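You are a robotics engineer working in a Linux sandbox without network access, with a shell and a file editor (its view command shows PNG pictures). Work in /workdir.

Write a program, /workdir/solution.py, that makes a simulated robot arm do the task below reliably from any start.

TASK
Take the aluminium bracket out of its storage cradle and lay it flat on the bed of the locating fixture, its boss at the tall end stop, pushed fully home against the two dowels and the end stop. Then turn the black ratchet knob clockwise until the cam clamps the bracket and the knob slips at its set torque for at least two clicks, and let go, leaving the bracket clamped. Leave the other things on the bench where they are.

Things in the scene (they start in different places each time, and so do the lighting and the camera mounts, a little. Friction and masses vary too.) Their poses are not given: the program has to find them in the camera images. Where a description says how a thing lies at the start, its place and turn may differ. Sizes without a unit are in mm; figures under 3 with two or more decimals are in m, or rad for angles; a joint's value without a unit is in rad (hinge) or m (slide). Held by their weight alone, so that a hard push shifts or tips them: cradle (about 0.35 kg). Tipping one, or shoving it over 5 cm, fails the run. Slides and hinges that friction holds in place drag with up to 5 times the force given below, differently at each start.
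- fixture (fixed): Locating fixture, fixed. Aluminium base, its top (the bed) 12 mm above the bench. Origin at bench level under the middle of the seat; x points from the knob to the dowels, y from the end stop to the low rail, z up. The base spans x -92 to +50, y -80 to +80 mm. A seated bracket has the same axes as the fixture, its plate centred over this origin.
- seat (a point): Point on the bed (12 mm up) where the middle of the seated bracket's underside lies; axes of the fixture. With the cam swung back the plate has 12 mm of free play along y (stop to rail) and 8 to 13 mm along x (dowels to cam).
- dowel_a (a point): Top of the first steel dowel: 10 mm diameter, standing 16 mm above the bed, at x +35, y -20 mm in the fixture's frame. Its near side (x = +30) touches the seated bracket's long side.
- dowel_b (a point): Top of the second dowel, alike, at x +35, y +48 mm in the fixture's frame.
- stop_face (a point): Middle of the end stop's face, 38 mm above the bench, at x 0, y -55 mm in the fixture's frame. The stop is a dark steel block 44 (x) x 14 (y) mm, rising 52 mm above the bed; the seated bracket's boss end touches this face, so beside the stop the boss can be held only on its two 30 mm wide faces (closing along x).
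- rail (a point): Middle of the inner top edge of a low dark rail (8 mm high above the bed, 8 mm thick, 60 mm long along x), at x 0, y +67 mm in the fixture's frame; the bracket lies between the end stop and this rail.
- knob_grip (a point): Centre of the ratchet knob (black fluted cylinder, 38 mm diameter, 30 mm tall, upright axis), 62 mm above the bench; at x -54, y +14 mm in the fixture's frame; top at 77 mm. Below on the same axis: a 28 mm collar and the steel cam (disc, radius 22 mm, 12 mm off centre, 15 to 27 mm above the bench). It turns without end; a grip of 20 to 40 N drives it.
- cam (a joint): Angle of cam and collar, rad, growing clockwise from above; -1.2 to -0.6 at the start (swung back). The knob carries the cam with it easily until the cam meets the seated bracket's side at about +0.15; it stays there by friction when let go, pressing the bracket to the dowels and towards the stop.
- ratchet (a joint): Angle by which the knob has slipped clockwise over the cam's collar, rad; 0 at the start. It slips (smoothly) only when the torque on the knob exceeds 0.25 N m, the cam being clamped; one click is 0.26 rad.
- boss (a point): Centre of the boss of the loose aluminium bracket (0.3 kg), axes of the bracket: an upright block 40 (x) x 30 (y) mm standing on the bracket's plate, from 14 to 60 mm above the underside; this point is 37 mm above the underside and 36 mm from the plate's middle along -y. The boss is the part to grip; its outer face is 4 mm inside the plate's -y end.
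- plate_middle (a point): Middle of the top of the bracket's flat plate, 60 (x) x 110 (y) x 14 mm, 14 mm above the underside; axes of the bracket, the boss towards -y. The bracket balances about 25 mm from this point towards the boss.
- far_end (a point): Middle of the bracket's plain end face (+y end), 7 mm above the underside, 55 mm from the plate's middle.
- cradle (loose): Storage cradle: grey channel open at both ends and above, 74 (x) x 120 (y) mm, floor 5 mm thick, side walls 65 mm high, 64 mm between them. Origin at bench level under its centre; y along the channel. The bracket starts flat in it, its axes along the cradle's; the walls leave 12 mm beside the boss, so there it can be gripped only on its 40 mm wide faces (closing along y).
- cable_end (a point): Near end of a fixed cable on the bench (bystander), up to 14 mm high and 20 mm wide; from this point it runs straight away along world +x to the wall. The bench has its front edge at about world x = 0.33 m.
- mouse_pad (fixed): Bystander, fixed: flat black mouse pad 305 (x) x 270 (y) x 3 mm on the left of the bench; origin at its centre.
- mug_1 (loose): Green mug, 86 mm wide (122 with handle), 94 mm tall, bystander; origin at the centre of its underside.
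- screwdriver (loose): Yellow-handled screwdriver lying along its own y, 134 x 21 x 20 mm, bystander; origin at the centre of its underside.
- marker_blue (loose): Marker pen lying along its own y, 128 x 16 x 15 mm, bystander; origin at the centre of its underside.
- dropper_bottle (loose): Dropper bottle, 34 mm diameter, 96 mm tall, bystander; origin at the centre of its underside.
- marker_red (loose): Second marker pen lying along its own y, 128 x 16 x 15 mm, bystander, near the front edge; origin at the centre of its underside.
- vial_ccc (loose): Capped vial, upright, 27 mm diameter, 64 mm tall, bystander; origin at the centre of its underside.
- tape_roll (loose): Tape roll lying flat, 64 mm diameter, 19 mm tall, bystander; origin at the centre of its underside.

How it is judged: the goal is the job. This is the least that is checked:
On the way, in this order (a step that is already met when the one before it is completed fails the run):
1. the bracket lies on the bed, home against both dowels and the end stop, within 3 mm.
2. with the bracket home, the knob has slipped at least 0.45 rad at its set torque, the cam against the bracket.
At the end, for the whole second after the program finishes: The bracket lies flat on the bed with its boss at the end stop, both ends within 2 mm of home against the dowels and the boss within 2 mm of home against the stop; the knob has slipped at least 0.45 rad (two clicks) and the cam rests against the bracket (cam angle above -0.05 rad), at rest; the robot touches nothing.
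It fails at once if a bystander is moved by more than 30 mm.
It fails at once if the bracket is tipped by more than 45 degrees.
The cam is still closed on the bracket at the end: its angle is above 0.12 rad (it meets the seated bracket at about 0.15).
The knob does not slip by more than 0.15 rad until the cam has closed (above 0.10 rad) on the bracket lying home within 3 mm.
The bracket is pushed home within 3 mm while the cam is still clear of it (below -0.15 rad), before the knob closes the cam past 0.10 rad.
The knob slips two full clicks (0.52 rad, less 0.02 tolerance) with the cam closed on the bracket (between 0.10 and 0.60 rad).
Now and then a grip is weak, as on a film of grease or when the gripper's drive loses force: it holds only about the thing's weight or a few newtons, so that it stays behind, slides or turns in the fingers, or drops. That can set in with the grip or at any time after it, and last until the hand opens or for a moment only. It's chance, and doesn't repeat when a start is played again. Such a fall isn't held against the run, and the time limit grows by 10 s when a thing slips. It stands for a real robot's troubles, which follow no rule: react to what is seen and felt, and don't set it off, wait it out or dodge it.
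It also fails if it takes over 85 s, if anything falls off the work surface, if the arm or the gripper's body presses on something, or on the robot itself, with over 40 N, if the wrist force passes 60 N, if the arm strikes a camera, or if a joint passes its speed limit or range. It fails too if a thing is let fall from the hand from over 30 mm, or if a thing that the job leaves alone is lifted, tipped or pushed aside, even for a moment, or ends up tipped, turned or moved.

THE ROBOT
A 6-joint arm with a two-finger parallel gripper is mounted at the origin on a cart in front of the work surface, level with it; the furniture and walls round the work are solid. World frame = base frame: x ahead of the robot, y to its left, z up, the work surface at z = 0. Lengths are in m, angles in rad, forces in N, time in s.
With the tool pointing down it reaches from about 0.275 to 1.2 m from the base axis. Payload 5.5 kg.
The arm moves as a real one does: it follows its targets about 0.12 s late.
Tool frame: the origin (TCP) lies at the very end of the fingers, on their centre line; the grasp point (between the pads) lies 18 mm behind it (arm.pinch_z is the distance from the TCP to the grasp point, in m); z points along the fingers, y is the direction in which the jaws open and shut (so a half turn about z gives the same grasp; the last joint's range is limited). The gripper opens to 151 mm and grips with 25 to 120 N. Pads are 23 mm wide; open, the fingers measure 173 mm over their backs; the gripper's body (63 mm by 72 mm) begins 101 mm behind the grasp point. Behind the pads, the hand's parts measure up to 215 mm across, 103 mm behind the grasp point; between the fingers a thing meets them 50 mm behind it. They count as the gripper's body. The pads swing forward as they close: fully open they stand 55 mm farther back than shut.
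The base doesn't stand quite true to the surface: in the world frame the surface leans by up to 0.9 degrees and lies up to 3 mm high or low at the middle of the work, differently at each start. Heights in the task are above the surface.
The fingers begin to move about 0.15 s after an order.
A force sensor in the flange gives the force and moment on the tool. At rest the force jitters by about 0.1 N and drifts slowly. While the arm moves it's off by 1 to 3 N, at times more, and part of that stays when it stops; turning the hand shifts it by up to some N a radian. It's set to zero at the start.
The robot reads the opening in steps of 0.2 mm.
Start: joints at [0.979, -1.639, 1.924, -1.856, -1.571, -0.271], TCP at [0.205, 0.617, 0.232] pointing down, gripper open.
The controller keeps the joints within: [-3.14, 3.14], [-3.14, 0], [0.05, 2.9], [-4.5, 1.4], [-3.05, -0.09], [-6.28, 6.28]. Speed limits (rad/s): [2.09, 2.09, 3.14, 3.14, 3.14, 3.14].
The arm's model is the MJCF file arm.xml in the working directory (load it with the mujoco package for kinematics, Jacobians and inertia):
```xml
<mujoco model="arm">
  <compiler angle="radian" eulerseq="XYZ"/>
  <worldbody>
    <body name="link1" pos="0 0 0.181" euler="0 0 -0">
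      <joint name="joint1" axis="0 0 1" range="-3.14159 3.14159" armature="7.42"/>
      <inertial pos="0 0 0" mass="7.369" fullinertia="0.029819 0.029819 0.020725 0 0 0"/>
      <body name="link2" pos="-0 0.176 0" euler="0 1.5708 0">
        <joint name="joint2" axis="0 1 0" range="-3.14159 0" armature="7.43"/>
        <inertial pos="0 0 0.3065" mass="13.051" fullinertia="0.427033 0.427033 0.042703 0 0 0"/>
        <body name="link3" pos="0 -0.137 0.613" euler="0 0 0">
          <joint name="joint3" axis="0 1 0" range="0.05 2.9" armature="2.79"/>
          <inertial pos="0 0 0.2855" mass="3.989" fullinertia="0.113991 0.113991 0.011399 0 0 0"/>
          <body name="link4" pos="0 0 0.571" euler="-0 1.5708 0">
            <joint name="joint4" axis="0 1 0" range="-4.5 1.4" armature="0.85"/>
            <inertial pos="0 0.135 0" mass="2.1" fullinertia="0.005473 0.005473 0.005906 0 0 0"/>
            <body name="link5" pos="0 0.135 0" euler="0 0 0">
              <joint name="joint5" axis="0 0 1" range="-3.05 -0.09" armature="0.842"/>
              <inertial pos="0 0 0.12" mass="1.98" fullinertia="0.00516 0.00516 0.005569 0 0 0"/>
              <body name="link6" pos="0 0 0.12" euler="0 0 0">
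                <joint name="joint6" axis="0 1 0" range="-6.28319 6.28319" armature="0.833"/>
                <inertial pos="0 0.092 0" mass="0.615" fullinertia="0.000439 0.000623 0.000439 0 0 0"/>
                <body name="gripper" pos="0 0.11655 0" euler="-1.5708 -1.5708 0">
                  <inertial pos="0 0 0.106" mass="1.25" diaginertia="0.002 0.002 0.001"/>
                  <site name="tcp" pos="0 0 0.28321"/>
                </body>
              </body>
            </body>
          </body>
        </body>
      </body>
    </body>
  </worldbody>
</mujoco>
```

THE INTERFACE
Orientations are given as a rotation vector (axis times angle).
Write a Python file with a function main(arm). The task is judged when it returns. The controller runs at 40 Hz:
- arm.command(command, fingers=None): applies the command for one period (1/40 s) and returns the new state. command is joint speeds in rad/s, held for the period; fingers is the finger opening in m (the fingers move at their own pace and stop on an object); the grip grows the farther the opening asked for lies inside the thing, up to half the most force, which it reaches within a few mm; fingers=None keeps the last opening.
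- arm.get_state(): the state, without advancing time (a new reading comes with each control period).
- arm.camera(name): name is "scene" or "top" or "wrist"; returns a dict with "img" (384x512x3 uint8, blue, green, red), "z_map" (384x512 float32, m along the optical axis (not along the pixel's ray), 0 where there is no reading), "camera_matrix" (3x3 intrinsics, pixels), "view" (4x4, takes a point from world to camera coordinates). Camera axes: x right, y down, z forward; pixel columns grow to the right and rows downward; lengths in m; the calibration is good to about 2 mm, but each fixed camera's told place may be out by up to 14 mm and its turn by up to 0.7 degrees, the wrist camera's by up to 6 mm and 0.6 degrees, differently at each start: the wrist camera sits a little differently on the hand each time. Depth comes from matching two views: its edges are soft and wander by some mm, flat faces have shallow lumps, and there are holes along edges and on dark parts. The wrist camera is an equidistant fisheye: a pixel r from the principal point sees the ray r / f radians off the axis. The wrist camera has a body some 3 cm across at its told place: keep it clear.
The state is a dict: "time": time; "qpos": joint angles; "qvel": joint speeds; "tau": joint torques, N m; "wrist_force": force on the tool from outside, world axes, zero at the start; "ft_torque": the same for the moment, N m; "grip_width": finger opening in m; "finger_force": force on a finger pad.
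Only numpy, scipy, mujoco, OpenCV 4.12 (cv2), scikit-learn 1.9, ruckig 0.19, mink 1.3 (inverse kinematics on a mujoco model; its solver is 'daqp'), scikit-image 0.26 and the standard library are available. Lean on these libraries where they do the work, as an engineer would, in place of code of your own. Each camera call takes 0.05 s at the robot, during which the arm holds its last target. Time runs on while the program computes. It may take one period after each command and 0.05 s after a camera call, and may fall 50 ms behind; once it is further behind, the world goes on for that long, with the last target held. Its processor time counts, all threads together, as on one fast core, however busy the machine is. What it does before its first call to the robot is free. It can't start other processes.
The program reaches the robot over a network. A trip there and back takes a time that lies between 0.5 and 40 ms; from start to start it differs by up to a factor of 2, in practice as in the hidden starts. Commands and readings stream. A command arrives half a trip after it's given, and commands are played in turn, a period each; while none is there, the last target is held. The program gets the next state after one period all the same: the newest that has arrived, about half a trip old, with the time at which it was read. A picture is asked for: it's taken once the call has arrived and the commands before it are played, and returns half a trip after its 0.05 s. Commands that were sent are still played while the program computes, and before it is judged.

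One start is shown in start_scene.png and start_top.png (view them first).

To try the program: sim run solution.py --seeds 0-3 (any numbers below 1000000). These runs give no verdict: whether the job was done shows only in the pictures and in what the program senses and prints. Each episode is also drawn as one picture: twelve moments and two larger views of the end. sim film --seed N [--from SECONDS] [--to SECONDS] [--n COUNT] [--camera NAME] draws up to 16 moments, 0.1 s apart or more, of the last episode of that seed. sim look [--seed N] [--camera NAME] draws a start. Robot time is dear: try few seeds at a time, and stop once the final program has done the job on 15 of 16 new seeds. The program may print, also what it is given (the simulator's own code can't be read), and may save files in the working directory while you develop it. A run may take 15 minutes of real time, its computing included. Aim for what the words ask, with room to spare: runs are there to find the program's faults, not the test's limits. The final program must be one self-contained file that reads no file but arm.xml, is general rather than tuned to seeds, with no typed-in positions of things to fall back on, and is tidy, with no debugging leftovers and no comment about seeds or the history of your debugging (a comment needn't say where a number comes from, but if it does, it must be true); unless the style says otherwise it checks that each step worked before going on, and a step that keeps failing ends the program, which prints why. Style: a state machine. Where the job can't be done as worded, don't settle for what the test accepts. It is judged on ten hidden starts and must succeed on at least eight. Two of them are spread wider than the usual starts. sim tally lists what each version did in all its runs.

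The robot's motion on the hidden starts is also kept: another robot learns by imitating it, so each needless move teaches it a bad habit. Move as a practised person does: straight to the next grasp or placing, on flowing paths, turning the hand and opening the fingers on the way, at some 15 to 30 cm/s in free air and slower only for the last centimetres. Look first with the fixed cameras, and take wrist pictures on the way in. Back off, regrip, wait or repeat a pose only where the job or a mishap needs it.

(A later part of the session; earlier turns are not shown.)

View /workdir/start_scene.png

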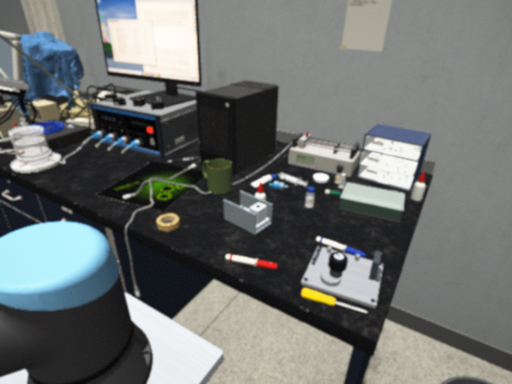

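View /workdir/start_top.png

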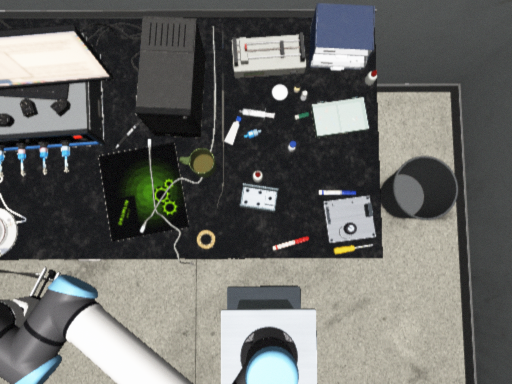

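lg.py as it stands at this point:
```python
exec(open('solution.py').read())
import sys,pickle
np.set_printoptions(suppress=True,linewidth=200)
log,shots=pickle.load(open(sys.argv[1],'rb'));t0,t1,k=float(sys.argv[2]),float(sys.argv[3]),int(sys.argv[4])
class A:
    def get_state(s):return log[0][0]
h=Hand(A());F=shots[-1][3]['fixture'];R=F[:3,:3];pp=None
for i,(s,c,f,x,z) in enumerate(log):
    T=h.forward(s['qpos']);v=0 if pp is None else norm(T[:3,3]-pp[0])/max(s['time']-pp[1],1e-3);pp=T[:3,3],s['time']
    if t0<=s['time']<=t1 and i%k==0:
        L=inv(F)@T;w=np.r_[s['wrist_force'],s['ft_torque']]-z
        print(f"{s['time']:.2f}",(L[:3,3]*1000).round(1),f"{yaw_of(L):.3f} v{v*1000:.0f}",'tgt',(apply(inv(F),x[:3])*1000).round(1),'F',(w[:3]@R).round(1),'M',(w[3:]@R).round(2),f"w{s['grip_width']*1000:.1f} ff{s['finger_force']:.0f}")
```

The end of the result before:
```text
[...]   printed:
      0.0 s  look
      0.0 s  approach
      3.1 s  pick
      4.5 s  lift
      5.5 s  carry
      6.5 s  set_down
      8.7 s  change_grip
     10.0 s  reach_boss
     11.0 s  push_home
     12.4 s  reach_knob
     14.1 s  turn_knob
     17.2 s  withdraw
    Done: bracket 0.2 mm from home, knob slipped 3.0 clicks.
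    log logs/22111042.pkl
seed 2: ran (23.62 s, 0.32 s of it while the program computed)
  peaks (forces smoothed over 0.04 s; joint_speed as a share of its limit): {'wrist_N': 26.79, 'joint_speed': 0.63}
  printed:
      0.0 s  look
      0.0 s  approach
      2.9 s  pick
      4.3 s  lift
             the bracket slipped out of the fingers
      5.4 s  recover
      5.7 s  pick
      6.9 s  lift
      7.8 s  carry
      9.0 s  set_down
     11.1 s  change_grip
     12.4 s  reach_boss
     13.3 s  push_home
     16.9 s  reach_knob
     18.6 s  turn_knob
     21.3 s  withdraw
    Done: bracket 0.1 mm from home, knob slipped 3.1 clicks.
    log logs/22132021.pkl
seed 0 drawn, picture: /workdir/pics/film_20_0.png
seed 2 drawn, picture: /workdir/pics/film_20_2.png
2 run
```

```bash
cd /workdir; python lg.py logs/22111042.pkl 4.4 5.2 1; echo;python lg.py logs/22111042.pkl 7.5 8.9 2; echo; python lg.py logs/22111042.pkl 11 12.6 2;echo;  python lg.py logs/22111042.pkl 14 17.3 3; echo; python lg.py logs/22132021.pkl 4.3 5.6 2; python lg.py logs/22132021.pkl 13.3 17 4
```

View /workdir/pics/film_20_2.png

```text
4.40 [ -9.7 255.2  41. ] 0.862 v80 tgt [ -9.6 255.2  34.3] F [-0.7  0.2 -0.9] M [-0.01 -0.02  0.01] w46.0 ff0
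4.42 [ -9.8 255.2  39.3] 0.862 v69 tgt [ -9.6 255.2  34.1] F [-0.2  0.6 -1.1] M [ 0.01 -0.03 -0.01] w46.0 ff0
4.45 [ -9.8 255.2  37.8] 0.862 v57 tgt [ -9.6 255.2  34.1] F [ 0.8  0.8 -1.4] M [ 0.   -0.04 -0.01] w46.0 ff0
4.47 [ -9.8 255.2  36.7] 0.862 v46 tgt [ -9.6 255.2  34.1] F [ 0.7  1.1 -0.9] M [ 0.02 -0.04 -0.  ] w46.0 ff0
4.50 [ -9.8 255.2  35.8] 0.862 v34 tgt [ -9.6 255.2  34.1] F [ 0.7 -0.2  1. ] M [ 0.   -0.01 -0.01] w46.0 ff0
4.53 [ -9.8 255.2  35.2] 0.862 v25 tgt [ -9.6 255.2  34.1] F [0.4 0.1 1.3] M [-0.    0.01  0.01] w46.0 ff0
4.55 [ -9.8 255.2  34.8] 0.862 v17 tgt [ -9.6 255.2  34.1] F [0.5 0.3 1.4] M [ 0.02 -0.   -0.01] w46.0 ff0
4.58 [ -9.8 255.2  34.5] 0.862 v11 tgt [ -9.6 255.2  34.1] F [ 0.3 -0.1  1. ] M [0.02 0.01 0.01] w46.0 ff0
4.60 [ -9.7 255.2  34.4] 0.862 v7 tgt [ -9.6 255.2  34.1] F [0.5 0.1 1.4] M [0.02 0.01 0.01] w46.0 ff0
4.62 [ -9.7 255.2  34.2] 0.862 v5 tgt [ -9.6 255.2  34.1] F [ 0.1 -0.6  1.5] M [-0.   -0.01 -0.01] w46.0 ff0
4.65 [ -9.7 255.2  34.2] 0.862 v3 tgt [ -9.6 255.2  34.1] F [ 0.2 -0.   1.4] M [ 0.01 -0.01 -0.01] w45.4 ff0
4.67 [ -9.6 255.2  34.1] 0.862 v2 tgt [ -9.6 255.2  34.1] F [-0.1 -0.1  1.1] M [ 0.01  0.   -0.01] w42.2 ff0
4.70 [ -9.6 255.2  34.1] 0.862 v1 tgt [ -9.6 255.2  34.1] F [-0.2 -0.   1.6] M [0.01 0.   0.01] w38.4 ff0
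4.72 [ -9.6 255.2  34.1] 0.862 v1 tgt [ -9.6 255.2  34.1] F [ 0.3 -0.1  1.4] M [ 0.    0.01 -0.  ] w34.4 ff0
4.75 [ -9.6 255.2  34.1] 0.862 v1 tgt [ -9.6 255.2  34.1] F [ 3.3 -4.8  5.5] M [-1.73 -1.4   0.03] w30.4 ff3
4.78 [ -9.3 255.1  34.4] 0.862 v17 tgt [ -9.6 255.2  34.1] F [-1.9 -0.6 15.6] M [-0.07  0.85  0.  ] w28.1 ff58
4.80 [ -9.1 255.1  34.5] 0.862 v11 tgt [ -9.6 255.2  34.2] F [-0.4 -0.2  5.6] M [-0.02  0.23 -0.  ] w28.1 ff61
4.83 [ -9.1 255.1  34.5] 0.862 v2 tgt [ -9.6 255.2  34.3] F [-0.6 -0.4  6.6] M [-0.06  0.1   0.01] w28.1 ff61
4.85 [ -9.1 255.2  34.5] 0.862 v1 tgt [ -9.6 255.2  34.3] F [ 0.3 -0.7  5.5] M [-0.06 -0.09  0.  ] w28.1 ff61
4.88 [ -9.1 255.1  34.5] 0.862 v1 tgt [ -9.6 255.2  34.4] F [ 1.2 -0.5  3.9] M [-0.02 -0.45  0.01] w28.1 ff60
4.90 [ -9.1 255.2  34.5] 0.862 v1 tgt [ -9.6 255.2  34.6] F [ 0.9 -0.2  3.4] M [-0.03 -0.34 -0.02] w28.1 ff60
4.92 [ -9.2 255.1  34.5] 0.862 v2 tgt [ -9.6 255.2  35.1] F [ 0.8 -0.4  2.8] M [-0.07 -0.33 -0.02] w28.1 ff60
4.95 [ -9.2 255.2  34.6] 0.862 v3 tgt [ -9.6 255.2  35.9] F [ 0.7 -0.   1.4] M [-0.06 -0.27  0.02] w28.1 ff60
4.97 [ -9.4 255.2  34.6] 0.862 v6 tgt [ -9.6 255.2  37.1] F [ 0.3 -0.7 -1.5] M [-0.06 -0.16  0.02] w28.1 ff60
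5.00 [ -9.6 255.2  34.7] 0.862 v10 tgt [ -9.6 255.2  38.7] F [-0.3 -0.4 -2.8] M [-0.03  0.03  0.02] w28.1 ff60
5.03 [ -9.8 255.2  34.9] 0.862 v13 tgt [ -9.6 255.2  40.9] F [-0.4 -0.3 -3.3] M [-0.02  0.01  0.  ] w28.1 ff60
5.05 [-10.  255.2  35.5] 0.862 v22 tgt [ -9.6 255.3  43.5] F [-0.1 -0.5 -3.2] M [-0. -0.  0.] w28.1 ff60
5.08 [-10.1 255.2  36.4] 0.862 v36 tgt [ -9.6 255.3  46.7] F [ 0.5 -1.  -4. ] M [-0.04 -0.01  0.02] w28.1 ff60
5.10 [-10.2 255.2  37.6] 0.862 v50 tgt [ -9.7 255.3  50.3] F [-0.7 -0.5 -4.5] M [-0.02 -0.   -0.  ] w28.1 ff60
5.12 [-10.2 255.2  39.3] 0.862 v66 tgt [ -9.7 255.4  54.5] F [-1.  -0.9 -4.8] M [-0.03 -0.03  0.02] w28.1 ff60
5.15 [-10.3 255.2  41.4] 0.862 v84 tgt [ -9.7 255.4  59. ] F [-1.4 -1.3 -5. ] M [-0.03 -0.   -0.  ] w28.1 ff60
5.17 [-10.3 255.3  43.9] 0.862 v102 tgt [ -9.7 255.5  63.9] F [-0.2 -2.  -4.4] M [-0.01 -0.    0.01] w28.1 ff60
5.20 [-10.4 255.3  46.9] 0.862 v121 tgt [ -9.8 255.5  69.1] F [ 0.3 -1.2 -5.1] M [-0.03 -0.02 -0.01] w28.1 ff60

7.53 [ -4.1 -24.8  86.3] 0.003 v142 tgt [ -3.7 -25.1  76.4] F [ 0.5 -0.1 -2.2] M [-0.19 -0.13 -0.02] w28.1 ff60
7.58 [ -4.3 -24.7  81.9] 0.003 v78 tgt [ -3.6 -25.2  71.1] F [ 0.7 -0.3 -0.4] M [-0.15 -0.04 -0.01] w28.1 ff60
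7.63 [ -4.  -24.9  78.1] 0.003 v80 tgt [ -3.6 -25.2  66.9] F [-0.1 -0.8  0.5] M [-0.19 -0.13 -0.02] w28.1 ff60
7.68 [ -3.9 -25.   73.8] 0.003 v87 tgt [ -3.6 -25.2  63.5] F [-0.7 -1.2  0.5] M [-0.2  -0.13  0.  ] w28.1 ff60
7.73 [ -3.9 -25.   69.6] 0.003 v83 tgt [ -3.6 -25.2  60.9] F [-0.4  0.1 -0.3] M [-0.18 -0.1  -0.  ] w28.1 ff60
7.78 [ -3.9 -25.   65.9] 0.003 v72 tgt [ -3.6 -25.2  58.6] F [ 0.2  0.3 -0.9] M [-0.16 -0.1  -0.01] w28.1 ff60
7.83 [ -4.  -25.   62.7] 0.003 v60 tgt [ -3.6 -25.1  56.4] F [-0.  -0.7  0.5] M [-0.19 -0.1   0.  ] w28.1 ff60
7.88 [ -3.9 -25.   60.1] 0.003 v52 tgt [ -3.6 -25.1  54.1] F [ 0.1 -1.   1.1] M [-0.19 -0.11  0.01] w28.1 ff60
7.93 [ -3.9 -25.   57.7] 0.003 v47 tgt [ -3.6 -25.1  51.9] F [0.2 0.1 0.1] M [-0.17 -0.09 -0.03] w28.1 ff60
7.98 [ -3.9 -25.   55.3] 0.003 v46 tgt [ -3.6 -25.1  49.6] F [-0.3 -1.7  0.4] M [-0.21 -0.1  -0.01] w28.1 ff60
8.03 [ -3.9 -25.   53.1] 0.004 v46 tgt [ -3.6 -25.1  47.4] F [ 0.1 -1.3  0.3] M [-0.17 -0.09 -0.01] w28.1 ff60
8.08 [ -3.8 -25.   50.8] 0.004 v45 tgt [ -3.6 -25.1  45.4] F [ 0.4 -0.1  0.5] M [-0.16 -0.09 -0.02] w28.1 ff60
8.13 [ -3.9 -25.   48.6] 0.004 v44 tgt [ -3.6 -25.1  44.1] F [ 0.1 -1.1 -0. ] M [-0.16 -0.06 -0.01] w28.1 ff60
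8.18 [ -3.9 -24.9  46.6] 0.004 v38 tgt [ -3.6 -25.1  43.5] F [ 0.  -1.   0.1] M [-0.18 -0.07 -0.01] w28.1 ff60
8.23 [ -4.  -24.9  45. ] 0.004 v28 tgt [ -3.6 -25.1  42.9] F [-0.3 -1.3  0.9] M [-0.17 -0.02 -0.01] w28.1 ff60
8.28 [ -4.  -24.9  43.9] 0.004 v20 tgt [ -3.6 -25.1  42.3] F [-0.4 -1.2  0.5] M [-0.17 -0.04  0.  ] w28.1 ff60
8.33 [ -3.9 -24.9  43.2] 0.004 v15 tgt [ -3.6 -25.1  41.7] F [ 0.1 -2.3  1.4] M [-0.18 -0.06 -0.  ] w28.1 ff60
8.38 [ -3.9 -24.9  42.5] 0.004 v14 tgt [ -3.6 -25.1  41.1] F [-0.7 -1.4  1.2] M [-0.2  -0.07 -0.01] w28.1 ff60
8.43 [ -3.6 -25.   42.1] 0.004 v10 tgt [ -4.  -24.8  42.8] F [-2.5 -0.6 13.6] M [0.24 0.79 0.01] w28.1 ff62
8.48 [ -3.3 -25.2  42.1] 0.004 v5 tgt [ -3.9 -24.9  42.2] F [ 0.4 -1.2  7.9] M [-0.12  0.01  0.01] w28.1 ff61
8.53 [ -3.6 -25.1  42.2] 0.004 v7 tgt [ -3.9 -24.9  42.2] F [ 0.1 -0.7  2.5] M [-0.22 -0.11  0.01] w28.1 ff61
8.58 [ -3.8 -25.   42.2] 0.004 v2 tgt [ -3.9 -24.9  42.2] F [ 0.2 -0.8  3.5] M [-0.29 -0.16 -0.  ] w28.1 ff61
8.63 [ -3.8 -25.   42.2] 0.004 v0 tgt [ -3.9 -24.9  42.2] F [-0.1 -1.7  1. ] M [-0.25 -0.06 -0.01] w28.7 ff43
8.68 [ -3.9 -24.9  42.1] 0.004 v1 tgt [ -3.9 -24.9  42.2] F [-0.3 -1.   3.7] M [-0.14 -0.06 -0.  ] w32.8 ff0
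8.73 [ -3.9 -24.9  42.2] 0.004 v2 tgt [ -3.9 -24.9  42.3] F [ 0.2 -0.9  4.1] M [-0.14 -0.06 -0.01] w33.0 ff0
8.78 [ -3.8 -24.9  42.2] 0.004 v1 tgt [ -3.9 -24.9  43. ] F [ 0.1 -0.7  3.8] M [-0.14 -0.07 -0.01] w33.0 ff0
8.83 [ -3.9 -24.9  42.3] 0.004 v4 tgt [ -3.9 -24.9  45. ] F [-0.3 -1.   3.5] M [-0.14 -0.09 -0.  ] w33.0 ff0
8.88 [ -4.  -24.8  42.9] 0.004 v16 tgt [ -3.9 -24.9  48.7] F [-0.3 -0.8  2.6] M [-0.12 -0.08 -0.  ] w33.0 ff0

11.00 [ -3.8 -25.2  39.6] 1.571 v29 tgt [ -3.5 -25.4  38.2] F [ 0.4  0.6 -0.6] M [-0.   -0.01  0.  ] w58.1 ff0
11.05 [ -3.7 -25.3  38.8] 1.571 v14 tgt [ -3.5 -25.4  38.2] F [0.4 0.4 0.5] M [-0.   -0.03 -0.  ] w58.1 ff0
11.10 [ -3.7 -25.3  38.4] 1.571 v6 tgt [ -3.5 -25.4  38.2] F [-0.  -0.4  0.5] M [-0.01 -0.01 -0.01] w58.1 ff0
11.15 [ -3.6 -25.3  38.3] 1.571 v3 tgt [ -3.5 -25.4  38.2] F [-0.4 -0.   0.2] M [-0.02 -0.02  0.01] w57.5 ff0
11.20 [ -3.6 -25.4  38.2] 1.571 v1 tgt [ -3.5 -25.4  38.2] F [-0.2  0.   0.4] M [-0.03 -0.01  0.01] w50.2 ff0
11.25 [ -3.5 -25.4  38.2] 1.571 v1 tgt [ -3.5 -25.4  38.2] F [-0.3 -0.2  0.3] M [-0.03 -0.    0.01] w42.4 ff0
11.30 [ -3.  -25.6  38.7] 1.571 v27 tgt [ -3.5 -25.4  38.4] F [ 0.9 -1.2 -1. ] M [-0.23 -0.35 -0.01] w38.4 ff62
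11.35 [ -3.1 -25.6  38.6] 1.571 v0 tgt [ -3.6 -25.4  38.7] F [ 0.6 -0.5  3. ] M [-0.18 -0.36 -0.  ] w38.4 ff63
11.40 [ -3.2 -25.5  38.7] 1.571 v4 tgt [ -3.5 -25.7  38.7] F [-0.  -0.4  1.4] M [-0.09 -0.16 -0.  ] w38.4 ff63
11.45 [ -3.4 -25.5  38.7] 1.571 v2 tgt [ -3.1 -26.8  38.7] F [-0.2  0.4  0.4] M [ 0.08 -0.18 -0.02] w38.4 ff63
11.50 [ -3.4 -25.7  38.7] 1.571 v7 tgt [ -2.7 -28.2  38.7] F [-0.9  1.4  0.6] M [0.36 0.04 0.01] w38.4 ff63
11.55 [ -3.2 -26.4  38.7] 1.571 v16 tgt [ -2.3 -29.6  38.7] F [-0.5  1.8  1.3] M [ 0.31  0.05 -0.01] w38.4 ff63
11.60 [ -2.9 -27.5  38.7] 1.571 v24 tgt [ -1.9 -31.1  38.7] F [-1.   1.2  1.6] M [0.27 0.04 0.01] w38.4 ff63
11.65 [ -2.5 -28.8  38.7] 1.571 v26 tgt [ -1.4 -32.5  38.7] F [-0.5  1.5  2.3] M [0.26 0.03 0.01] w38.4 ff63
11.70 [ -2.1 -30.1  38.7] 1.571 v29 tgt [ -1.  -33.9  38.7] F [-0.3  0.9  1.5] M [0.26 0.02 0.  ] w38.4 ff63
11.75 [ -1.7 -31.5  38.7] 1.570 v30 tgt [ -0.7 -35.1  38.7] F [0.3 0.4 1.8] M [0.24 0.02 0.01] w38.4 ff63
11.80 [ -1.2 -32.9  38.7] 1.570 v29 tgt [ -0.5 -35.5  38.7] F [0.2 1.5 1.8] M [ 0.24  0.01 -0.  ] w38.4 ff63
11.85 [ -0.9 -34.1  38.7] 1.570 v22 tgt [ -0.5 -35.6  38.7] F [-0.1  0.4  1.6] M [ 0.19  0.   -0.01] w38.4 ff63
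11.90 [ -0.6 -34.8  38.7] 1.570 v14 tgt [ -0.2 -35.9  38.6] F [0.7 1.1 1.4] M [0.22 0.02 0.  ] w38.4 ff63
11.95 [ -0.5 -35.3  38.7] 1.570 v9 tgt [  0.2 -36.2  38.5] F [0.6 1.6 2.1] M [0.32 0.15 0.01] w38.4 ff63
12.00 [ -0.2 -35.6  38.7] 1.570 v8 tgt [  0.6 -36.5  38.5] F [-3.4  3.9  7.5] M [1.29 1.44 0.23] w38.4 ff63
12.05 [ -0.  -35.8  38.7] 1.571 v4 tgt [  0.8 -36.7  38.6] F [-8.   7.5 14. ] M [2.62 3.04 0.41] w38.4 ff64
12.10 [  0.1 -35.9  38.7] 1.571 v3 tgt [  0.9 -36.8  38.9] F [-10.7   9.7  17.7] M [3.51 4.18 0.59] w38.4 ff65
12.15 [  0.2 -35.9  38.7] 1.571 v2 tgt [  0.9 -36.8  39.4] F [-10.8  10.6  16.5] M [3.78 4.37 0.64] w38.4 ff65
12.20 [  0.2 -35.9  38.8] 1.571 v1 tgt [  0.9 -36.8  39.6] F [-7.6  9.2  9. ] M [3.24 3.11 0.59] w38.4 ff64
12.25 [  0.2 -35.9  38.9] 1.571 v1 tgt [  0.9 -36.8  39.6] F [-3.7  7.4  0.8] M [2.51 1.53 0.58] w38.4 ff63
12.30 [  0.2 -36.   38.9] 1.571 v1 tgt [  0.9 -36.8  39.6] F [-3.1  6.8 -1.5] M [2.3  1.16 0.53] w38.4 ff62
12.35 [  0.2 -36.   38.9] 1.571 v1 tgt [  0.9 -36.8  39.6] F [-3.1  6.  -3.3] M [2.01 1.38 0.4 ] w39.2 ff40
12.40 [  0.5 -36.4  39.2] 1.571 v21 tgt [  0.9 -36.8  39.6] F [-0.8  0.4  0.7] M [-0.02 -0.01 -0.  ] w46.0 ff0
12.52 [  0.9 -36.8  39.6] 1.571 v4 tgt [  0.9 -36.8  39.6] F [ 0.4  0.7 -0. ] M [-0.02 -0.01 -0.  ] w57.9 ff0
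12.57 [  0.9 -36.8  39.6] 1.571 v1 tgt [  0.9 -36.8  40. ] F [0.1 0.9 0.2] M [ 0.01 -0.02  0.01] w58.1 ff0

14.04 [-54.1  14.1  61.5] 1.571 v87 tgt [-54.   14.   53.5] F [-0.2  0.6 -0.4] M [ 0.03  0.02 -0.03] w58.1 ff0
14.12 [-54.2  14.1  56.4] 1.571 v55 tgt [-54.  14.  53.] F [ 0.5 -0.4 -0.2] M [ 0.01  0.01 -0.01] w58.1 ff0
14.19 [-54.2  14.1  54. ] 1.571 v22 tgt [-54.  14.  53.] F [ 0.4 -0.7  0.4] M [-0.    0.02 -0.  ] w58.1 ff0
14.27 [-54.1  14.1  53.3] 1.571 v7 tgt [-54.  14.  53.] F [-0.3 -0.9  0.8] M [ 0.01 -0.   -0.  ] w58.1 ff0
14.34 [-54.   14.   53.1] 1.571 v2 tgt [-54.  14.  53.] F [-0.1 -0.6  0.6] M [0.   0.03 0.01] w54.3 ff0
14.42 [-54.  14.  53.] 1.571 v1 tgt [-54.  14.  53.] F [ 0. -0.  1.] M [-0.  0.  0.] w42.4 ff0
14.49 [-53.5  13.8  53.5] 1.571 v14 tgt [-54.   14.   53.1] F [-6.   3.2 14.3] M [1.37 2.56 0.02] w35.0 ff60
14.57 [-53.6  13.9  53.6] 1.571 v2 tgt [-54.   14.   53.6] F [-3.   1.5 10.8] M [0.89 1.29 0.  ] w35.0 ff60
14.64 [-53.7  14.   53.7] 1.570 v2 tgt [-54.   14.   53.8] F [0.  0.1 2.9] M [0.38 0.1  0.05] w35.0 ff61
14.72 [-53.8  14.   53.8] 1.565 v1 tgt [-54.   14.   53.8] F [ 2.1 -0.5 -1. ] M [ 0.04 -0.81  0.18] w35.0 ff61
14.79 [-53.8  14.   53.8] 1.543 v1 tgt [-54.   14.   53.8] F [ 3.1 -0.6 -2. ] M [-0.06 -1.04  0.18] w35.0 ff61
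14.87 [-53.8  14.   53.8] 1.498 v1 tgt [-54.   14.   53.8] F [ 2.6 -1.1 -2.7] M [-0.07 -0.97  0.2 ] w35.0 ff61
14.94 [-53.9  14.   53.8] 1.433 v1 tgt [-54.   14.   53.8] F [ 2.5 -0.9 -1.8] M [-0.02 -0.8   0.19] w35.0 ff61
15.02 [-53.9  14.   53.8] 1.357 v1 tgt [-54.   14.   53.8] F [ 2.5 -1.1 -1.8] M [ 0.03 -0.6   0.17] w35.0 ff61
15.09 [-53.9  14.   53.8] 1.277 v1 tgt [-54.   14.   53.8] F [1.4 0.5 0.4] M [ 0.09 -0.37  0.19] w35.0 ff61
15.17 [-54.   14.1  53.8] 1.195 v2 tgt [-54.   14.   53.8] F [1.1 0.1 0.4] M [ 0.11 -0.14  0.18] w35.0 ff61
15.24 [-54.   14.1  53.8] 1.113 v1 tgt [-54.   14.   53.8] F [3.  1.  0.3] M [0.25 0.04 0.18] w35.0 ff61
15.32 [-54.   14.1  53.8] 1.030 v1 tgt [-54.   14.   53.8] F [ 1.8 -0.1  1.1] M [0.36 0.24 0.16] w35.0 ff62
15.39 [-54.1  14.1  53.8] 0.948 v1 tgt [-54.   14.   53.8] F [ 2.6 -0.4  2.2] M [0.46 0.43 0.16] w35.0 ff62
15.47 [-54.1  14.1  53.8] 0.865 v0 tgt [-54.   14.   53.8] F [1.4 0.4 2.3] M [0.58 0.62 0.18] w35.0 ff62
15.54 [-54.1  14.2  53.8] 0.783 v0 tgt [-54.   14.   53.8] F [ 1.9 -0.5  2.9] M [0.73 0.76 0.18] w35.0 ff62
15.62 [-54.1  14.2  53.8] 0.700 v0 tgt [-54.   14.   53.8] F [4.1 1.2 4.7] M [0.9  0.87 0.16] w35.0 ff62
15.69 [-54.2  14.2  53.8] 0.618 v1 tgt [-54.   14.   53.8] F [2.8 1.  3.7] M [1.06 1.02 0.16] w35.0 ff62
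15.77 [-54.2  14.3  53.8] 0.535 v1 tgt [-54.   14.   53.8] F [1.9 0.8 4.3] M [1.2  1.16 0.18] w35.0 ff62
15.84 [-54.2  14.3  53.8] 0.453 v1 tgt [-54.   14.   53.8] F [1.4 1.3 5.1] M [1.36 1.27 0.18] w35.0 ff62
15.92 [-54.2  14.3  53.7] 0.370 v1 tgt [-54.   14.   53.8] F [2.3 2.1 4.5] M [1.58 1.31 0.14] w35.0 ff62
15.99 [-54.2  14.4  53.8] 0.288 v1 tgt [-54.   14.   53.8] F [0.9 0.9 6.2] M [1.71 1.38 0.15] w35.0 ff62
16.07 [-54.3  14.4  53.7] 0.205 v2 tgt [-54.   14.   53.8] F [0.6 1.3 7.5] M [2.04 2.19 0.42] w35.0 ff62
16.14 [-54.5  14.5  53.7] 0.123 v2 tgt [-54.  14.  54.] F [-2.5  1.7 10.6] M [2.2  3.26 0.94] w35.0 ff63
16.22 [-54.5  14.5  53.7] 0.041 v1 tgt [-54.   14.   54.2] F [-2.1  1.   9.1] M [2.22 2.93 0.97] w35.0 ff62
16.29 [-54.6  14.6  53.8] -0.042 v2 tgt [-54.   14.   54.3] F [ 0.  -0.2  5. ] M [2.1  2.27 0.95] w35.0 ff62
16.37 [-54.6  14.7  53.8] -0.124 v1 tgt [-54.   14.   54.3] F [ 1.  -1.2  2.7] M [2.04 1.77 0.95] w35.0 ff62
16.44 [-54.6  14.7  53.8] -0.207 v1 tgt [-54.   14.   54.3] F [ 1.4 -0.8  1.8] M [2.21 1.47 0.95] w34.8 ff62
16.52 [-54.6  14.8  53.8] -0.289 v1 tgt [-54.   14.   54.3] F [1.5 0.5 2.3] M [2.33 1.37 0.94] w34.8 ff62
16.59 [-54.6  14.8  53.8] -0.372 v1 tgt [-54.   14.   54.3] F [ 1.3 -0.3  1.4] M [2.52 1.27 0.96] w34.8 ff62
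16.67 [-54.6  14.9  53.8] -0.452 v1 tgt [-54.   14.   54.3] F [1.9 0.5 2.2] M [2.66 1.16 0.95] w34.8 ff62
16.74 [-54.6  14.9  53.9] -0.522 v1 tgt [-54.   14.   54.3] F [2.2 0.6 1.6] M [2.78 1.05 0.92] w34.8 ff62
16.82 [-54.5  14.9  53.9] -0.571 v1 tgt [-54.   14.   54.3] F [2.9 0.2 1.3] M [2.84 0.95 0.93] w34.8 ff62
16.89 [-54.5  14.9  53.8] -0.596 v1 tgt [-54.   14.   54.3] F [ 3.8 -0.4  1.9] M [2.85 0.9  0.9 ] w34.8 ff62
16.97 [-54.5  14.9  53.8] -0.607 v0 tgt [-54.   14.   54.3] F [ 2.8 -1.1  1.2] M [2.84 0.89 0.92] w34.8 ff62
17.04 [-54.5  14.9  53.9] -0.610 v1 tgt [-54.   14.   54.3] F [ 2.7 -1.   2.1] M [2.86 0.87 0.91] w34.8 ff62
17.12 [-54.5  14.9  53.8] -0.612 v1 tgt [-54.   14.   54.3] F [ 3.1 -0.4  2. ] M [2.86 0.88 0.91] w34.8 ff62
17.19 [-54.7  14.7  53.7] -0.612 v13 tgt [-54.   14.   54.3] F [ 6.2 -8.1  0.4] M [-0.27 -0.2  -0.1 ] w42.6 ff0

4.34 [-69.8 271.6  34. ] -0.546 v31 tgt [-69.5 271.6  32.4] F [ 1.1  0.  -0. ] M [ 0.    0.03 -0.01] w46.0 ff0
4.39 [-69.7 271.6  33.1] -0.546 v15 tgt [-69.5 271.6  32.4] F [ 0.7 -0.4  0.7] M [-0.01  0.04  0.03] w46.0 ff0
4.44 [-69.7 271.6  32.7] -0.546 v7 tgt [-69.5 271.6  32.4] F [0.9 0.4 0.8] M [-0.02  0.    0.  ] w46.0 ff0
4.49 [-69.6 271.6  32.5] -0.546 v3 tgt [-69.5 271.6  32.4] F [0.9 0.8 1.3] M [-0.01  0.01  0.01] w44.4 ff0
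4.54 [-69.6 271.6  32.5] -0.546 v1 tgt [-69.5 271.6  32.4] F [ 1.  -0.1  1.2] M [-0.01  0.    0.  ] w37.0 ff0
4.59 [-69.5 271.6  32.5] -0.546 v3 tgt [-69.5 271.6  32.4] F [-12.8  -5.9  34.2] M [-1.74  4.25 -0.07] w29.3 ff24
4.64 [-69.  271.6  32.9] -0.546 v3 tgt [-69.6 271.6  32.9] F [1.  0.4 5.5] M [ 0.01 -0.03  0.  ] w28.1 ff61
4.69 [-69.1 271.6  32.9] -0.546 v3 tgt [-69.6 271.6  33. ] F [ 2.  -0.   2.4] M [-0.   -0.33  0.01] w28.1 ff60
4.74 [-69.3 271.6  33. ] -0.546 v4 tgt [-69.6 271.6  33.3] F [1.6 0.  0.6] M [ 0.   -0.24  0.01] w28.1 ff60
4.79 [-69.5 271.6  33. ] -0.546 v4 tgt [-69.6 271.6  34.6] F [ 1.5  0.3 -2.1] M [ 0.02 -0.1   0.02] w28.1 ff60
4.84 [-69.9 271.6  33.3] -0.546 v10 tgt [-69.6 271.6  37.4] F [ 1.   0.7 -3.7] M [-0.01  0.01  0.01] w28.1 ff60
4.89 [-70.  271.6  34.4] -0.546 v29 tgt [-69.6 271.7  42.2] F [ 1.1 -0.9 -2.6] M [-0.   -0.03  0.02] w29.1 ff26
4.94 [-70.1 271.7  36.9] -0.546 v57 tgt [-69.6 271.8  49. ] F [ 0.4 -0.8 -2.9] M [ 0.05 -0.03  0.01] w29.1 ff23
4.99 [-70.2 271.7  41. ] -0.546 v90 tgt [-69.7 272.   57.7] F [-0.8 -0.6 -4.5] M [-0.03  0.01 -0.02] w29.1 ff20
5.04 [-70.2 271.8  46.9] -0.546 v127 tgt [-69.7 272.1  67.8] F [-1.9 -1.5 -3.4] M [-0.13  0.07 -0.  ] w29.1 ff17
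5.09 [-70.1 271.9  54.6] -0.546 v162 tgt [-69.7 272.3  78.6] F [ 0.3 -1.5 -4.1] M [-0.14  0.07  0.  ] w29.1 ff14
5.14 [-70.  272.   63.7] -0.546 v188 tgt [-69.7 272.4  89.6] F [-0.8 -2.1 -1.8] M [-0.17  0.1   0.01] w28.5 ff14
5.19 [-69.8 272.2  73.8] -0.546 v207 tgt [-69.8 272.6 100.6] F [ 0.2 -0.5 -1.5] M [ 0.   -0.03  0.  ] w17.1 ff0
5.24 [-69.6 272.3  84.5] -0.546 v215 tgt [-69.8 272.7 109.7] F [-0.6 -0.  -0.6] M [ 0.02 -0.03  0.01] w15.1 ff0
5.29 [-69.5 272.5  94.9] -0.546 v206 tgt [-69.8 272.8 116.1] F [-0.9  0.8 -0.4] M [ 0.01 -0.01 -0.02] w15.1 ff0
5.34 [-69.3 272.6 104.2] -0.546 v178 tgt [-69.8 272.9 120.1] F [-0.6 -0.5  1.3] M [ 0.03 -0.02 -0.  ] w15.1 ff0
5.39 [-69.2 272.7 111.5] -0.546 v136 tgt [-69.8 272.9 121.7] F [-1.3  0.4  1. ] M [ 0.02 -0.01  0.01] w15.1 ff0
5.44 [-69.2 272.8 116.6] -0.546 v90 tgt [-69.8 272.9 121.7] F [-1.1  0.2  1.8] M [ 0.01 -0.02 -0.  ] w15.1 ff0
5.49 [-69.2 272.9 119.5] -0.546 v48 tgt [-69.8 272.9 121.7] F [-0.7 -0.4  1.1] M [ 0.   -0.02  0.01] w15.1 ff0
5.54 [-69.4 272.9 120.8] -0.546 v21 tgt [-69.8 272.9 121.7] F [-1.3 -0.7  0.5] M [ 0.03 -0.01  0.  ] w15.1 ff0
5.59 [-69.6 272.9 121.4] -0.546 v9 tgt [-69.8 272.9 121.7] F [-1.  -0.2  0.1] M [ 0.01 -0.01 -0.01] w20.1 ff0
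13.32 [ -3.4 -25.4  40.6] 1.582 v45 tgt [ -3.1 -25.6  38.1] F [0.2 1.7 0.2] M [-0.02 -0.02  0.01] w58.1 ff0
13.43 [ -3.3 -25.5  38.5] 1.582 v10 tgt [ -3.1 -25.6  38.1] F [ 0.1 -1.4  0.5] M [ 0.02 -0.01 -0.02] w58.1 ff0
13.53 [ -3.2 -25.5  38.1] 1.582 v2 tgt [ -3.1 -25.6  38.1] F [ 0.  -1.1  0.8] M [ 0.   -0.02 -0.02] w52.9 ff0
13.62 [ -2.9 -25.7  38.3] 1.582 v16 tgt [ -3.1 -25.6  38.1] F [ 4.5 -3.5  5.1] M [-0.6  -1.09  0.  ] w38.4 ff62
13.72 [ -2.7 -25.8  38.5] 1.582 v1 tgt [ -3.1 -25.7  38.1] F [ 1.3 -0.4  4.2] M [-0.01 -0.16  0.  ] w38.4 ff63
13.82 [ -2.7 -26.   38.5] 1.582 v3 tgt [ -2.5 -27.6  38.1] F [0.2 1.5 6.7] M [0.83 0.3  0.01] w38.4 ff63
13.93 [ -2.2 -27.4  38.5] 1.581 v22 tgt [ -1.7 -30.5  38.1] F [0.5 2.2 6.3] M [0.73 0.22 0.01] w38.4 ff63
14.03 [ -1.5 -30.   38.5] 1.580 v28 tgt [ -0.8 -33.4  38.1] F [-0.9  1.3  6. ] M [ 0.7   0.21 -0.01] w38.4 ff63
14.12 [ -0.6 -32.8  38.6] 1.579 v29 tgt [ -0.2 -35.5  38.1] F [-0.   1.8  6.1] M [ 0.67  0.21 -0.  ] w38.4 ff63
14.22 [ -0.  -34.9  38.6] 1.579 v16 tgt [ -0.  -35.8  38.2] F [0.  1.4 6.5] M [0.61 0.2  0.01] w38.4 ff63
14.32 [  0.2 -35.7  38.6] 1.578 v6 tgt [  0.7 -36.4  38.4] F [-3.1  3.5  8.7] M [1.07 1.33 0.2 ] w38.4 ff64
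14.43 [  0.4 -36.   38.6] 1.579 v1 tgt [  1.1 -36.7  38.9] F [-9.1  7.9 15.2] M [2.9  3.64 0.23] w38.4 ff64
14.53 [  0.5 -36.   38.7] 1.579 v2 tgt [  1.1 -36.9  39.5] F [-6.3  7.5  5.5] M [2.68 2.39 0.22] w38.4 ff63
14.62 [  0.5 -36.1  38.8] 1.578 v1 tgt [  1.5 -37.1  39.5] F [-2.4  5.8 -1.9] M [2.12 1.07 0.26] w38.4 ff62
14.72 [  0.5 -36.1  38.8] 1.578 v1 tgt [  2.  -37.3  39.2] F [-9.3  9.7  9.1] M [3.67 3.82 0.26] w38.4 ff64
14.82 [  0.7 -36.2  38.8] 1.578 v2 tgt [  1.8 -37.3  39.7] F [-14.8  12.2  14.9] M [4.68 5.77 0.3 ] w38.4 ff64
14.93 [  0.6 -36.1  38.9] 1.577 v2 tgt [  1.6 -37.2  40.2] F [-5.7  7.4 -2. ] M [2.79 2.29 0.38] w38.4 ff62
15.03 [  0.5 -36.1  39. ] 1.577 v1 tgt [  2.  -37.4  39.7] F [-4.2  6.5 -4.5] M [2.4  1.73 0.39] w38.4 ff62
15.12 [  0.7 -36.2  38.9] 1.577 v3 tgt [  2.3 -37.6  39.3] F [-13.4  11.2  11.2] M [4.23 5.16 0.44] w38.4 ff64
15.22 [  0.8 -36.2  38.8] 1.577 v1 tgt [  1.9 -37.4  40. ] F [-16.9  13.1  15.7] M [5.   6.53 0.42] w38.4 ff65
15.32 [  0.6 -36.2  39. ] 1.576 v3 tgt [  1.6 -37.3  40.4] F [-5.   7.5 -4.4] M [2.67 2.   0.43] w38.4 ff62
15.43 [  0.5 -36.2  39.2] 1.576 v0 tgt [  2.  -37.5  39.9] F [-4.2  7.3 -3.6] M [2.65 1.85 0.42] w38.4 ff62
15.53 [  0.7 -36.3  38.9] 1.576 v4 tgt [  2.4 -37.7  39.4] F [-11.4  10.1   8.1] M [3.92 4.43 0.48] w38.4 ff64
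15.62 [  0.8 -36.3  38.9] 1.577 v0 tgt [  2.1 -37.5  40. ] F [-18.1  13.9  18. ] M [5.29 6.9  0.43] w38.4 ff65
15.72 [  0.7 -36.3  39. ] 1.577 v3 tgt [  1.6 -37.4  40.6] F [-6.4  7.7 -2.4] M [3.1  2.52 0.45] w38.4 ff62
15.82 [  0.5 -36.2  39.3] 1.576 v2 tgt [  2.  -37.5  40.1] F [-4.5  7.4 -4.7] M [2.7  1.76 0.41] w38.4 ff62
15.93 [  0.7 -36.3  39.1] 1.576 v4 tgt [  2.3 -37.7  39.6] F [-8.   8.   0.3] M [3.09 3.09 0.47] w38.4 ff62
16.02 [  0.8 -36.3  38.9] 1.577 v1 tgt [  2.2 -37.6  39.8] F [-17.8  13.3  17.3] M [5.23 6.69 0.45] w38.4 ff65
16.12 [  0.7 -36.3  39. ] 1.577 v2 tgt [  1.7 -37.4  40.6] F [-10.1  10.1   3.2] M [3.81 3.8  0.47] w38.4 ff63
16.23 [  0.5 -36.2  39.2] 1.576 v3 tgt [  1.9 -37.5  40.3] F [-4.4  7.  -4.2] M [2.8  1.69 0.42] w38.4 ff62
16.32 [  0.6 -36.2  39.1] 1.576 v3 tgt [  2.3 -37.7  39.7] F [-6.3  8.1 -0.6] M [3.12 2.73 0.46] w38.4 ff62
16.43 [  0.8 -36.3  38.9] 1.577 v2 tgt [  2.5 -37.8  39.6] F [-15.6  13.   14.9] M [5.04 6.27 0.46] w38.4 ff65
16.52 [  0.8 -36.3  38.9] 1.577 v2 tgt [  1.9 -37.5  40.4] F [-13.9  11.9   9.9] M [4.73 5.52 0.44] w38.4 ff64
16.62 [  0.6 -36.2  39.1] 1.576 v3 tgt [  1.9 -37.5  40.5] F [-5.1  7.8 -5.2] M [2.99 2.   0.4 ] w38.4 ff62
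16.73 [  0.6 -36.2  39.2] 1.576 v2 tgt [  2.2 -37.6  40. ] F [-6.5  7.9 -1.9] M [3.21 2.66 0.45] w38.4 ff62
16.82 [  0.7 -36.2  39. ] 1.577 v1 tgt [  2.2 -37.6  40. ] F [-10.3   9.1   3.6] M [3.81 3.96 0.46] w38.4 ff63
16.93 [  1.6 -37.1  39.5] 1.576 v35 tgt [  2.2 -37.6  40. ] F [-0.1 -1.3  1.8] M [-0.07 -0.1  -0.01] w47.4 ff0
```

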